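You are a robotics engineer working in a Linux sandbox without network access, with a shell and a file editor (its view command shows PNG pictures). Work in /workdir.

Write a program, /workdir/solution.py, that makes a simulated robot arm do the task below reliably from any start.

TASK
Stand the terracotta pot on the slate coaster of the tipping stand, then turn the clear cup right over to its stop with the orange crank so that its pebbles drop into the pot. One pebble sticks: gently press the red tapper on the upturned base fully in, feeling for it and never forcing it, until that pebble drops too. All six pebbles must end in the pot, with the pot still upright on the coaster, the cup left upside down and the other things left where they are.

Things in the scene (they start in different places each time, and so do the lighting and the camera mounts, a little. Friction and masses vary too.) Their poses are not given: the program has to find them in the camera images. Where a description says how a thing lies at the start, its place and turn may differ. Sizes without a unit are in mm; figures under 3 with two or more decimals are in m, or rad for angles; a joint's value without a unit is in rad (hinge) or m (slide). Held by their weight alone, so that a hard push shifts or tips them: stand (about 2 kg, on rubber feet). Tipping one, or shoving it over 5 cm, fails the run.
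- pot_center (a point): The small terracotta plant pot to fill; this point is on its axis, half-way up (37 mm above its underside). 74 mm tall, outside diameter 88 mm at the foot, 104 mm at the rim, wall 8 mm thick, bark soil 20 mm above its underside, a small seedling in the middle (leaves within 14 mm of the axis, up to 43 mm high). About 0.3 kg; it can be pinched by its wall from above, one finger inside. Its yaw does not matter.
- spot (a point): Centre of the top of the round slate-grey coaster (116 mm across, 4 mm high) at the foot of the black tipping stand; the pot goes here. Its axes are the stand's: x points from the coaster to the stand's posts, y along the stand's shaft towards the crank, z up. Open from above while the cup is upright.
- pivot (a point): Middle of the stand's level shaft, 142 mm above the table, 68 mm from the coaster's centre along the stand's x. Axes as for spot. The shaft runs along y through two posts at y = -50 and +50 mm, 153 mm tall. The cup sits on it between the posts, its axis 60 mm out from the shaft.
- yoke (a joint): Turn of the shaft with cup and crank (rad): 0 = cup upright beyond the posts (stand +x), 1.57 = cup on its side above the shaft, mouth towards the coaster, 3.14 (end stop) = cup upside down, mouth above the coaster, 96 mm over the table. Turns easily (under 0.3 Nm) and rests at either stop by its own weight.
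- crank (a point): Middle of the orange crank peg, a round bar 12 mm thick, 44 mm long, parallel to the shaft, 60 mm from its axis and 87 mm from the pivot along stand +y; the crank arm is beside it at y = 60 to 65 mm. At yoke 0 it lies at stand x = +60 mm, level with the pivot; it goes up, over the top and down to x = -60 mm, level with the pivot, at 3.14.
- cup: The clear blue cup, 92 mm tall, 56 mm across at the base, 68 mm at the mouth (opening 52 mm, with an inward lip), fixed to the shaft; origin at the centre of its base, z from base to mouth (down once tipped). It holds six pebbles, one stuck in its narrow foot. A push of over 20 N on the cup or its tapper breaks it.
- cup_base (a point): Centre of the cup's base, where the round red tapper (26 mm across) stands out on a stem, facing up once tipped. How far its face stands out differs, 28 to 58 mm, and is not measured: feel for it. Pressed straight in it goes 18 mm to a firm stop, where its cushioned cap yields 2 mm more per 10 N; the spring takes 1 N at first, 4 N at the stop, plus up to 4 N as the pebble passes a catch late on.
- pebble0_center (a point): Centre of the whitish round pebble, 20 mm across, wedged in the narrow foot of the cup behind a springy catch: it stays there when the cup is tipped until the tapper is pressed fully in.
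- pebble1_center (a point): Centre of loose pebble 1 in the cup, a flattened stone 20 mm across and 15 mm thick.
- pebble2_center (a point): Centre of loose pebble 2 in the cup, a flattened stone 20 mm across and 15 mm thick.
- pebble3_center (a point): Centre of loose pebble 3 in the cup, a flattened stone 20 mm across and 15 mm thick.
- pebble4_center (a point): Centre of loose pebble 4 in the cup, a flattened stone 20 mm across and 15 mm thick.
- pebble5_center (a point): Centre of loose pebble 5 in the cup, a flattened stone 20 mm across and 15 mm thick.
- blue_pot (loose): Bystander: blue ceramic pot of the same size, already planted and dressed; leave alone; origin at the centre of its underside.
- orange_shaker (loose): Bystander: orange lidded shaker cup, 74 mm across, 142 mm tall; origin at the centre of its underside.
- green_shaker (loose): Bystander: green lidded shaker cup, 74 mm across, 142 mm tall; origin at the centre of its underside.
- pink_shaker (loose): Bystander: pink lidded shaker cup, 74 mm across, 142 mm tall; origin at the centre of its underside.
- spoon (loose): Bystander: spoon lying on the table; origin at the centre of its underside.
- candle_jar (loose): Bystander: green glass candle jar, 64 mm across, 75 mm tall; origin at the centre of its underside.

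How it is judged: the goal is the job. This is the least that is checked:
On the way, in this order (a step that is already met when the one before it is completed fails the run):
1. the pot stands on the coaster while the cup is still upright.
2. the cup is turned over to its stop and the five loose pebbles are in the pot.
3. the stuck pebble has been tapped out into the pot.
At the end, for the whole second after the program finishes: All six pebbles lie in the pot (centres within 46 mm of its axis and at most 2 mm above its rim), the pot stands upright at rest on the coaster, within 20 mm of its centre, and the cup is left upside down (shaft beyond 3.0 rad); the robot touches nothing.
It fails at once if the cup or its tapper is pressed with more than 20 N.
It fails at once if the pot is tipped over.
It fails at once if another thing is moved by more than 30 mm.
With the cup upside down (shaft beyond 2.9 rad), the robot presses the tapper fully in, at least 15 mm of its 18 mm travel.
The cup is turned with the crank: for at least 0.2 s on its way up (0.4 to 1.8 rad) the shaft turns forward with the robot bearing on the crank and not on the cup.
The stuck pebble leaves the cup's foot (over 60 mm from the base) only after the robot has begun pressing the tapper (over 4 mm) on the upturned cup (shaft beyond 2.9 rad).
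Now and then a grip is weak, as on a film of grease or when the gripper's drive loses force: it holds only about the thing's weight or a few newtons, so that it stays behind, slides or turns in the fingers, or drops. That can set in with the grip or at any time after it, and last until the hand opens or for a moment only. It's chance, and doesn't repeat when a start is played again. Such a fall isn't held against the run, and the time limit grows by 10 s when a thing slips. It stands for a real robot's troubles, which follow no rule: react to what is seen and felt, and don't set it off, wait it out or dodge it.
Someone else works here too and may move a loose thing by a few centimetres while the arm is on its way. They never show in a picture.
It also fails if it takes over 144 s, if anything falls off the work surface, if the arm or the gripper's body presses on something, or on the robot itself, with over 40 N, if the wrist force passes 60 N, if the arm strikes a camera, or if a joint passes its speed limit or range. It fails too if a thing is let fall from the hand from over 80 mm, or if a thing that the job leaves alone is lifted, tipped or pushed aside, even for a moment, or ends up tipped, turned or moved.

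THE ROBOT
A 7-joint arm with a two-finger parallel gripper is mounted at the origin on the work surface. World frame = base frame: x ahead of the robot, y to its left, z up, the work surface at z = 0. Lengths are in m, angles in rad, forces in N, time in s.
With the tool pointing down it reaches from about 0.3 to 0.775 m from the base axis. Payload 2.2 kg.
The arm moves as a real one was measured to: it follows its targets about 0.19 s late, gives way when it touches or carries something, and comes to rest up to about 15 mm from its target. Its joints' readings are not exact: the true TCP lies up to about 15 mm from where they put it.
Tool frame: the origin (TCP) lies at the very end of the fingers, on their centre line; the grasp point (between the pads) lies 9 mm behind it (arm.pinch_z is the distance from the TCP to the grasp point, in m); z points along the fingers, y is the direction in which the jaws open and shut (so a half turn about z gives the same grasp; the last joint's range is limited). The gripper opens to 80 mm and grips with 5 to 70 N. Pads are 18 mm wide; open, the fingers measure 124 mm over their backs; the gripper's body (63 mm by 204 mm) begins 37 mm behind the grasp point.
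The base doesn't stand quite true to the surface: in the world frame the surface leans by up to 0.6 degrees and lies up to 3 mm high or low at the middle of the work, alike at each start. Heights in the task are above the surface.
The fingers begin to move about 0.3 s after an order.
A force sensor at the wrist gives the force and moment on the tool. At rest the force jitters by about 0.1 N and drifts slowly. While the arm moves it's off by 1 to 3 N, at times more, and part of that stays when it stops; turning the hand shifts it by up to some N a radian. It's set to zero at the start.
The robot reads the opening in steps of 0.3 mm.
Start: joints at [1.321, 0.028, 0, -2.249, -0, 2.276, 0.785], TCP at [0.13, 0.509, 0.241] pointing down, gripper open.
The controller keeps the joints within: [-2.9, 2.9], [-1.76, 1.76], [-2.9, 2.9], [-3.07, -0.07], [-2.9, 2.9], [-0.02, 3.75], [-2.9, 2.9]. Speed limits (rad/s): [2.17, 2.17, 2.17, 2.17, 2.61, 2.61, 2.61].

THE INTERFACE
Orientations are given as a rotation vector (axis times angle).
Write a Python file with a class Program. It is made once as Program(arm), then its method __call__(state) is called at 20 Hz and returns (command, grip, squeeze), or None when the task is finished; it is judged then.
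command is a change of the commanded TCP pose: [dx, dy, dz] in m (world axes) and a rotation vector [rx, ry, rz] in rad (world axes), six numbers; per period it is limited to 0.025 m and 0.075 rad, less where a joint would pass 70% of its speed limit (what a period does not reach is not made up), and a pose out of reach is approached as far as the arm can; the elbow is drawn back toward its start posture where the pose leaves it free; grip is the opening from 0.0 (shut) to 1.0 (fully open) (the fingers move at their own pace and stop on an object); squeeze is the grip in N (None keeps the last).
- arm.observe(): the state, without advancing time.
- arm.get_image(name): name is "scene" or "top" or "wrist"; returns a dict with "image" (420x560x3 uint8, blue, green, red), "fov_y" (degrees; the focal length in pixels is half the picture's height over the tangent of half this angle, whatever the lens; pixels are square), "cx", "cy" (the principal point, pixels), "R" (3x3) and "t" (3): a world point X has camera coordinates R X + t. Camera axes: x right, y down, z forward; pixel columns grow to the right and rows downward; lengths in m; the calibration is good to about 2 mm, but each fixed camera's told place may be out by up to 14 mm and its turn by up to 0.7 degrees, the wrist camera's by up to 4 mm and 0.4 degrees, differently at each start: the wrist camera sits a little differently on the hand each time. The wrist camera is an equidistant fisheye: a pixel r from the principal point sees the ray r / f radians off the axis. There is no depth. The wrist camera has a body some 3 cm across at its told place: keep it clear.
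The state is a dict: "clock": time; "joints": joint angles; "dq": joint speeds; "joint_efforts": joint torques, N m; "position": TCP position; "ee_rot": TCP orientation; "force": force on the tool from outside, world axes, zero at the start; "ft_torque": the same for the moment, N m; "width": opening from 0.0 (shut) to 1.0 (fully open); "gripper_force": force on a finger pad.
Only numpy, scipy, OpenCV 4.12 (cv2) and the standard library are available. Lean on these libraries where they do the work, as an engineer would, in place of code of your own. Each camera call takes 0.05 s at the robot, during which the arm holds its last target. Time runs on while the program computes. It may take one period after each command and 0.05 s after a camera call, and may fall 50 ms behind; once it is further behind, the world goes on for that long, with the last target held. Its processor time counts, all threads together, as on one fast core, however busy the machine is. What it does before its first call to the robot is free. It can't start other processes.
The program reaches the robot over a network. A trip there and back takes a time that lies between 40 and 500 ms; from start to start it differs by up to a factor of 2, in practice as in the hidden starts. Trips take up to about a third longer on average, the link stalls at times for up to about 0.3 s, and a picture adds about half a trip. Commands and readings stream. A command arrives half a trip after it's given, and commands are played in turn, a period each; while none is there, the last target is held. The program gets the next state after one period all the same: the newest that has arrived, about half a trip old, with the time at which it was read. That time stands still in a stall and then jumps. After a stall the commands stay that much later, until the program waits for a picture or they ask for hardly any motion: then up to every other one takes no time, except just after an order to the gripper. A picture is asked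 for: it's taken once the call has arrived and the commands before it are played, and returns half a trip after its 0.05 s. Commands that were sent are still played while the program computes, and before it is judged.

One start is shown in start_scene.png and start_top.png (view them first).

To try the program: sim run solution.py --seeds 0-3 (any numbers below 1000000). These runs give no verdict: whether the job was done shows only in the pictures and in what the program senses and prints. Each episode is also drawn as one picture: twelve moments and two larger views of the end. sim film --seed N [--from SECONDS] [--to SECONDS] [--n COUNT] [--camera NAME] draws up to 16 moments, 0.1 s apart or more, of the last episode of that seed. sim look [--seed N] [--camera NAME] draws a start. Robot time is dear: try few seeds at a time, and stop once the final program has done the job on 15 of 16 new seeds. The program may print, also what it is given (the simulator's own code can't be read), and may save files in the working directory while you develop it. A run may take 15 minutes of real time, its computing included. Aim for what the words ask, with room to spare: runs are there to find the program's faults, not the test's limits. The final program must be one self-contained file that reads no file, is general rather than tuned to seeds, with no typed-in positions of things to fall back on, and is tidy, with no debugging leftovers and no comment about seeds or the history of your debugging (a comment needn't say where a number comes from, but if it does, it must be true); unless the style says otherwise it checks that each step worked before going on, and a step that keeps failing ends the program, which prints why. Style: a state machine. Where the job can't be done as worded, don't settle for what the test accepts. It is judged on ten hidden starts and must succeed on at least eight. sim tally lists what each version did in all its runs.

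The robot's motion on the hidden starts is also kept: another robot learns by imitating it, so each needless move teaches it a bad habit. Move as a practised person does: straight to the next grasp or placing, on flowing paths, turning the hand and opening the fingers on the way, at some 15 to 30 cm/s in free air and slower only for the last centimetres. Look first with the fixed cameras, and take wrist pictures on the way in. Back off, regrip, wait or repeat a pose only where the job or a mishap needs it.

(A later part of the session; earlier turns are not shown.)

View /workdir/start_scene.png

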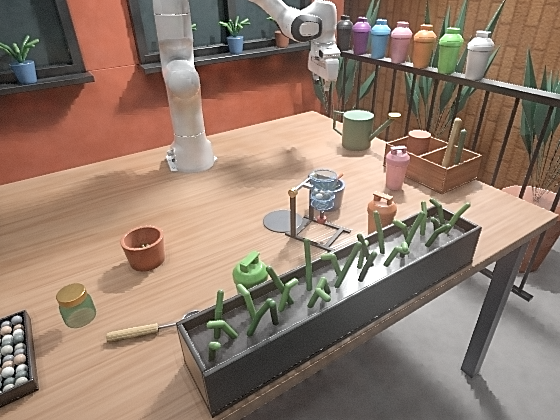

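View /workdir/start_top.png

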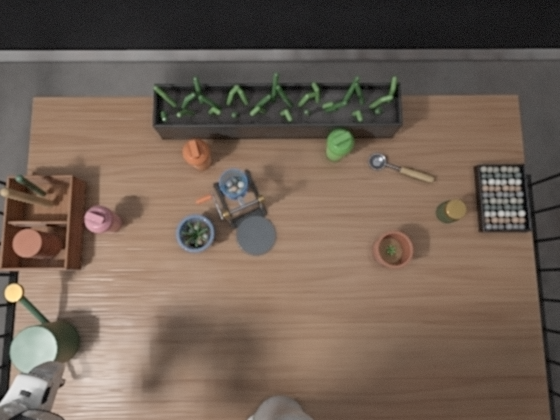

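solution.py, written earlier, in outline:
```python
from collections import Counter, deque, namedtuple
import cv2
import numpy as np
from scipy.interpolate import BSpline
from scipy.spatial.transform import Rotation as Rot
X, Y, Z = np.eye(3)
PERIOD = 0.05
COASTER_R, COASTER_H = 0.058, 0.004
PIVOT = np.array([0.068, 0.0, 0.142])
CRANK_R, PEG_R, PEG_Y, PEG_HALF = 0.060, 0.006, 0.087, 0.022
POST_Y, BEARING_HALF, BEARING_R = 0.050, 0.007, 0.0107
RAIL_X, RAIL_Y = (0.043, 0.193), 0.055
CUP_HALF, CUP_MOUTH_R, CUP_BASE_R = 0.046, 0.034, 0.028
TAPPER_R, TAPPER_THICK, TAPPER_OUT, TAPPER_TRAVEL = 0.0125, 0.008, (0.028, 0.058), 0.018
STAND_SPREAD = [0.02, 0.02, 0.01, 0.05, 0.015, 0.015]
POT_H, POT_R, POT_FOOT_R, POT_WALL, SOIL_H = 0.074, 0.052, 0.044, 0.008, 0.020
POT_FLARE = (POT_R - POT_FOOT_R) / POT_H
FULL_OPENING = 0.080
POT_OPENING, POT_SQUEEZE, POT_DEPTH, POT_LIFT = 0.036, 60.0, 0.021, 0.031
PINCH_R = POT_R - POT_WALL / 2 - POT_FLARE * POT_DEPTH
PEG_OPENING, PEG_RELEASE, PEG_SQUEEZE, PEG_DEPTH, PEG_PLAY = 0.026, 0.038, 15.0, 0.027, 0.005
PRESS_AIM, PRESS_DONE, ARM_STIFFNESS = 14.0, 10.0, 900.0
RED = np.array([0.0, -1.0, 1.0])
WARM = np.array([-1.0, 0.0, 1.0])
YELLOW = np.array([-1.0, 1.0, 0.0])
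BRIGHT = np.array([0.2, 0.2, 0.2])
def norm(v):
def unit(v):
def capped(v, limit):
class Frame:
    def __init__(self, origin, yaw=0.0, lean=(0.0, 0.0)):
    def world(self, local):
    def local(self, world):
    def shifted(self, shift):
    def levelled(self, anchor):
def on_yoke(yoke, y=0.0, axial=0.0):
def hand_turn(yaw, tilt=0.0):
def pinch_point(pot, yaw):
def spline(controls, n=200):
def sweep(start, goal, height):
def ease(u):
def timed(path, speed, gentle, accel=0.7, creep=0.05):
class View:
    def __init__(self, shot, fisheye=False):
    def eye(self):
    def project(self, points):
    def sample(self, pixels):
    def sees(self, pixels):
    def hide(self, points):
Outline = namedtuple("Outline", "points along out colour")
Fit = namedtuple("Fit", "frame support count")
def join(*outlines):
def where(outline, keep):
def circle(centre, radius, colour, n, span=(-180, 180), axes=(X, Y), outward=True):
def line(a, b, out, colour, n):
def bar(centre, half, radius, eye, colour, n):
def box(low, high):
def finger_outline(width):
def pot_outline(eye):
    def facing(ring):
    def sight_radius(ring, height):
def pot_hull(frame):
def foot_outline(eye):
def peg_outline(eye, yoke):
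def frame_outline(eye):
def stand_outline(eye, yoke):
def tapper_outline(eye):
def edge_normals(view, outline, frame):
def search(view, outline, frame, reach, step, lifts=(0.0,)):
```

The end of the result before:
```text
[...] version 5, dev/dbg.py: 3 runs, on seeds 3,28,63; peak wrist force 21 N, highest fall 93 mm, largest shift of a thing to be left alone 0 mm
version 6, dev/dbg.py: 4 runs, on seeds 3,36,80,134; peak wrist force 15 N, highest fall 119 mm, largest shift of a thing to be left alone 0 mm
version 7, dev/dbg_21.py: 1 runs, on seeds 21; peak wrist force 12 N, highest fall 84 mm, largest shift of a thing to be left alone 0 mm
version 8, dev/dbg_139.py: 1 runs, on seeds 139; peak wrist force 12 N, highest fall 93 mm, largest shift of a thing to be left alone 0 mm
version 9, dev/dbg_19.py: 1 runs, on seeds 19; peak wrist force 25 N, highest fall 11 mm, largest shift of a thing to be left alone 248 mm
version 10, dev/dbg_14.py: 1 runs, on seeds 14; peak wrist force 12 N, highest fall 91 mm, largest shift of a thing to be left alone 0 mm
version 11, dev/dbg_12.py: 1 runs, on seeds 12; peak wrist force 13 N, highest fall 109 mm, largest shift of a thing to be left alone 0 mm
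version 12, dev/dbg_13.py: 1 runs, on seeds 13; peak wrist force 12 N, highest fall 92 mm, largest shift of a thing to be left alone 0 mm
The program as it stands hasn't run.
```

```bash
cd /workdir && cat > dev/a14.py <<'E'
import sys,pickle,glob,cv2,numpy as np,time
sys.path.insert(0,'/workdir')
from solution import *
from scipy.spatial.transform import Rotation as Rot
np.set_printoptions(precision=1,suppress=True,linewidth=220,floatmode='fixed')
class A:
    def get_image(s,n): return s.shot
ims=[]
for fn in sorted(glob.glob('data/run_*'))[2:]:
    L=pickle.load(open(fn,'rb')); log=L['log']; a=A(); a.shot=L['shots'][1]; cam=WristCamera(a,log[0])
    F=lambda st:[f for f in L['fits'] if L['shots'][f['shot']]['step']==st]
    ap=F('aim_pot')
    if not ap: continue
    stand=Frame(ap[-1]['o'],ap[-1]['yaw']); P=Frame(stand.world(COASTER_H*Z))
    for i,s in enumerate(L['shots']):
        if s['step']!='reach_crank': continue
        a.shot=s; view,_=cam.look(0.028)
        t0=time.process_time()
        pot = locate(view, pot_outline, P, 0.048, [0.02, 0.02, 0.003, 1e-4, 0.01, 0.01])
        un=view.clear.copy(); view.hide(pot_hull(pot.frame))
        frame = locate(view, frame_outline, stand, 0.024, STAND_SPREAD).frame
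        ma,view.clear=view.clear,un
        yoke=find_yoke(view,frame); y0=yoke
        if yoke<.15: yoke=0
        eye=frame.local(view.eye)
        old=frame
        if yoke==0:
            view.clear=ma; old=refine(view,stand_outline(eye,0),frame,STAND_SPREAD).frame; view.clear=un
        po=refine(view,peg_outline(eye,yoke),old,[0.003, 0.003, 0.001, 0.003, 1e-4, 1e-4], (5, 3, 3))
        # new
        view.clear=ma if yoke==0 else un
        g=locate(view,lambda e:stand_outline(e,yoke),Frame(frame.origin,frame.yaw),0.008,STAND_SPREAD,0.002,np.arange(-.012,.0121,.003))
        view.clear=un
        pn=locate(view,lambda e:peg_outline(e,yoke),g.frame,0.012,[0.003, 0.003, 0.001, 0.003, 1e-4, 1e-4],0.002)
        c=on_yoke(yoke,PEG_Y)
        print(fn[-10:],i,'yoke %.2f'%y0,'frame',(frame.origin-stand.origin)*1e3,np.degrees(frame.lean),'old %.2f'%po.support,'g %.2f'%g.support,(g.frame.origin-stand.origin)*1e3,np.degrees(g.frame.lean),'new %.2f'%pn.support,'new-g',(pn.frame.world(c)-g.frame.world(c))*1e3,'new-old',(pn.frame.world(c)-po.frame.world(c))*1e3,'pot',g.frame.local(pot.frame.origin)*1e3,'t %.2f'%(time.process_time()-t0))
        im=cv2.resize(s['image'],None,fx=2,fy=2,interpolation=cv2.INTER_CUBIC)
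        for o,f,col in((peg_outline(eye,yoke),po.frame,(255,0,255)),(frame_outline(eye),g.frame,(255,255,0)),(peg_outline(eye,yoke),pn.frame,(0,255,0))):
            for p in view.project(f.world(o.points)): cv2.circle(im,tuple((p*2+.5).round().astype(int).tolist()),1,col,-1)
        p=(view.project(g.frame.world([0.06,0.04,0.12]))*2).astype(int)
        ims.append(cv2.getRectSubPix(im,(480,400),(float(p[0]),float(p[1]))))
while len(ims)%4: ims.append(0*ims[0])
cv2.imwrite('data/z.png',np.vstack([np.hstack(ims[i:i+4]) for i in range(0,len(ims),4)]))
E
python3 dev/a14.py
```

```text
638227.pkl 4 yoke 0.00 frame [  3.7 -12.5  -6.3] [ 0.0 -0.8] old 1.00 g 0.93 [  5.5 -11.2  -0.1] [-1.0 -1.2] new 1.00 new-g [0.0 0.1 0.1] new-old [ 0.1 -0.2 -0.5] pot [-1.9 -1.6  1.2] t 0.14
643907.pkl 4 yoke 0.00 frame [  1.2 -12.0   0.9] [ 0.6 -1.0] old 0.86 g 0.94 [  2.0 -11.4   5.0] [-1.3 -0.8] new 1.00 new-g [-0.0  0.2  0.2] new-old [ 0.8  3.8 -1.8] pot [-1.3 -0.3 -2.0] t 0.14
696316.pkl 6 yoke 0.00 frame [-0.6 -9.7 11.7] [ 1.1 -0.5] old 0.83 g 0.91 [  0.3 -10.4  13.9] [-1.4 -0.7] new 1.00 new-g [0.0 0.2 0.0] new-old [-1.2  5.8  0.6] pot [-8.5 17.7 -2.9] t 0.16
892375.pkl 4 yoke 0.04 frame [ -3.2 -14.6  -5.9] [ 0.2 -0.8] old 0.81 g 0.87 [ -1.0 -13.5  -0.8] [-0.2 -1.3] new 1.00 new-g [2.0 9.7 0.2] new-old [ 2.2  9.5 -0.4] pot [-0.8 -0.7  5.9] t 0.19
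914037.pkl 4 yoke 0.00 frame [  3.5 -11.0   1.7] [ 0.7 -0.4] old 0.83 g 0.94 [ 4.4 -9.9  6.9] [-1.3 -0.7] new 1.00 new-g [ 0.0  0.1 -0.0] new-old [-0.3  3.6 -1.1] pot [-4.5 -0.3  0.3] t 0.18
919254.pkl 4 yoke 0.07 frame [  0.6 -12.8  -3.4] [ 0.2 -0.7] old 1.00 g 0.94 [  2.5 -11.7   2.8] [-0.9 -0.7] new 1.00 new-g [ 0.1 -0.0 -0.0] new-old [ 0.0 -0.2 -0.3] pot [-1.4 -2.9  0.4] t 0.18
923215.pkl 4 yoke 0.11 frame [  5.3 -10.3  -0.5] [ 0.8 -0.3] old 0.86 g 0.92 [ 6.4 -8.6  5.9] [-1.1 -1.1] new 1.00 new-g [-0.1  0.1  0.3] new-old [ 1.7 -0.7 -5.6] pot [-0.4  1.3 -0.4] t 0.17
923215.pkl 5 yoke 0.00 frame [  5.2 -10.2   3.2] [ 0.1 -0.8] old 1.00 g 0.97 [ 5.5 -9.6  6.3] [-1.3 -1.2] new 1.00 new-g [0.0 0.2 0.1] new-old [ 0.0 -0.1 -0.2] pot [0.1 1.7 0.1] t 0.15
208459.pkl 5 yoke 0.07 frame [  4.0 -14.8  -7.4] [-0.0 -1.0] old 1.00 g 0.93 [  5.9 -13.3  -0.6] [-1.0 -1.1] new 1.00 new-g [ 0.1  0.0 -0.1] new-old [ 0.1 -0.1 -0.2] pot [-1.7 -0.1  1.5] t 0.13
357133.pkl 5 yoke 0.14 frame [  1.8 -13.9  -5.7] [ 0.2 -1.1] old 1.00 g 0.95 [  4.2 -12.1   2.7] [-1.1 -1.2] new 1.00 new-g [ 0.0  0.0 -0.0] new-old [ 0.1 -0.2 -0.4] pot [-2.7  1.0  0.1] t 0.14
488939.pkl 4 yoke 0.11 frame [  3.2 -11.2  -3.5] [ 0.3 -0.7] old 1.00 g 0.95 [ 4.7 -9.6  3.1] [-0.9 -0.9] new 1.00 new-g [0.0 0.1 0.0] new-old [ 0.2 -0.2 -0.5] pot [-0.5  2.1  0.4] t 0.15
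488939.pkl 5 yoke 2.05 frame [ 9.0 11.1 10.6] [ 0.0 -0.2] old 0.21 g 0.42 [10.9 13.3 20.0] [0.3 0.1] new 0.28 new-g [  0.8 -10.5  -0.0] new-old [ 1.9 -9.1  9.6] pot [  0.1 -12.7 -12.0] t 0.14
488939.pkl 6 yoke 1.66 frame [14.8  8.7 -5.5] [-0.1 -0.0] old 0.60 g 0.30 [12.5 -1.9 -8.5] [-2.4  1.2] new 0.57 new-g [-0.1  1.3  0.0] new-old [ 0.4 -2.4 -8.1] pot [25.9 47.5 15.5] t 0.14
488939.pkl 7 yoke 3.07 frame [23.1 -6.8 -7.0] [-0.2  0.0] old 0.12 g 0.27 [18.0 15.0  8.7] [1.2 0.1] new 0.26 new-g [-1.0  3.2  0.2] new-old [-1.0 19.7 18.0] pot [28.0 33.0 -5.0] t 0.13
488939.pkl 8 yoke 1.52 frame [25.2 24.4  4.5] [0.2 0.0] old 0.36 g 0.35 [25.6 30.5 22.7] [ 0.2 -0.9] new 0.49 new-g [-9.8 -0.4  0.6] new-old [-12.6   8.5  19.6] pot [-41.5   0.1 -17.9] t 0.13
767357.pkl 4 yoke 0.11 frame [  4.0 -11.9  -3.3] [ 0.0 -0.0] old 1.00 g 0.93 [ 5.3 -9.5  3.9] [-1.0 -0.6] new 1.00 new-g [ 0.1  0.1 -0.0] new-old [-0.1  0.1  0.2] pot [-11.3  -3.3   2.5] t 0.15
773308.pkl 4 yoke 0.21 frame [ -1.0 -14.5  -4.2] [-0.2 -0.4] old 0.67 g 0.65 [ -1.9 -15.7 -12.1] [1.3 0.1] new 0.98 new-g [ 1.8 12.9  0.2] new-old [ 3.1  7.1 -7.3] pot [ 2.0  8.0 18.4] t 0.13
773308.pkl 5 yoke 0.00 frame [  0.7 -13.1   3.0] [-0.6 -0.7] old 1.00 g 0.91 [  1.2 -12.8   5.4] [-1.6 -0.7] new 1.00 new-g [0.1 0.2 0.1] new-old [ 0.1 -0.1 -0.2] pot [-0.8  4.0  1.6] t 0.16
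786090.pkl 4 yoke 0.00 frame [  1.8 -11.1   2.1] [ 0.9 -1.1] old 0.83 g 0.95 [  2.1 -11.0   4.4] [-1.0 -0.6] new 1.00 new-g [ 0.1  0.0 -0.0] new-old [ 1.8  1.2 -5.7] pot [-1.7  4.6  1.1] t 0.15
786090.pkl 5 yoke 1.91 frame [  0.3 -13.8  -1.6] [-0.3 -0.1] old 1.00 g 0.52 [  5.1 -16.8 -16.5] [ 0.5 -1.8] new 0.83 new-g [0.2 7.4 0.2] new-old [ -1.0  -0.9 -12.5] pot [-5.2  9.5 21.1] t 0.13
```

View /workdir/data/z.png

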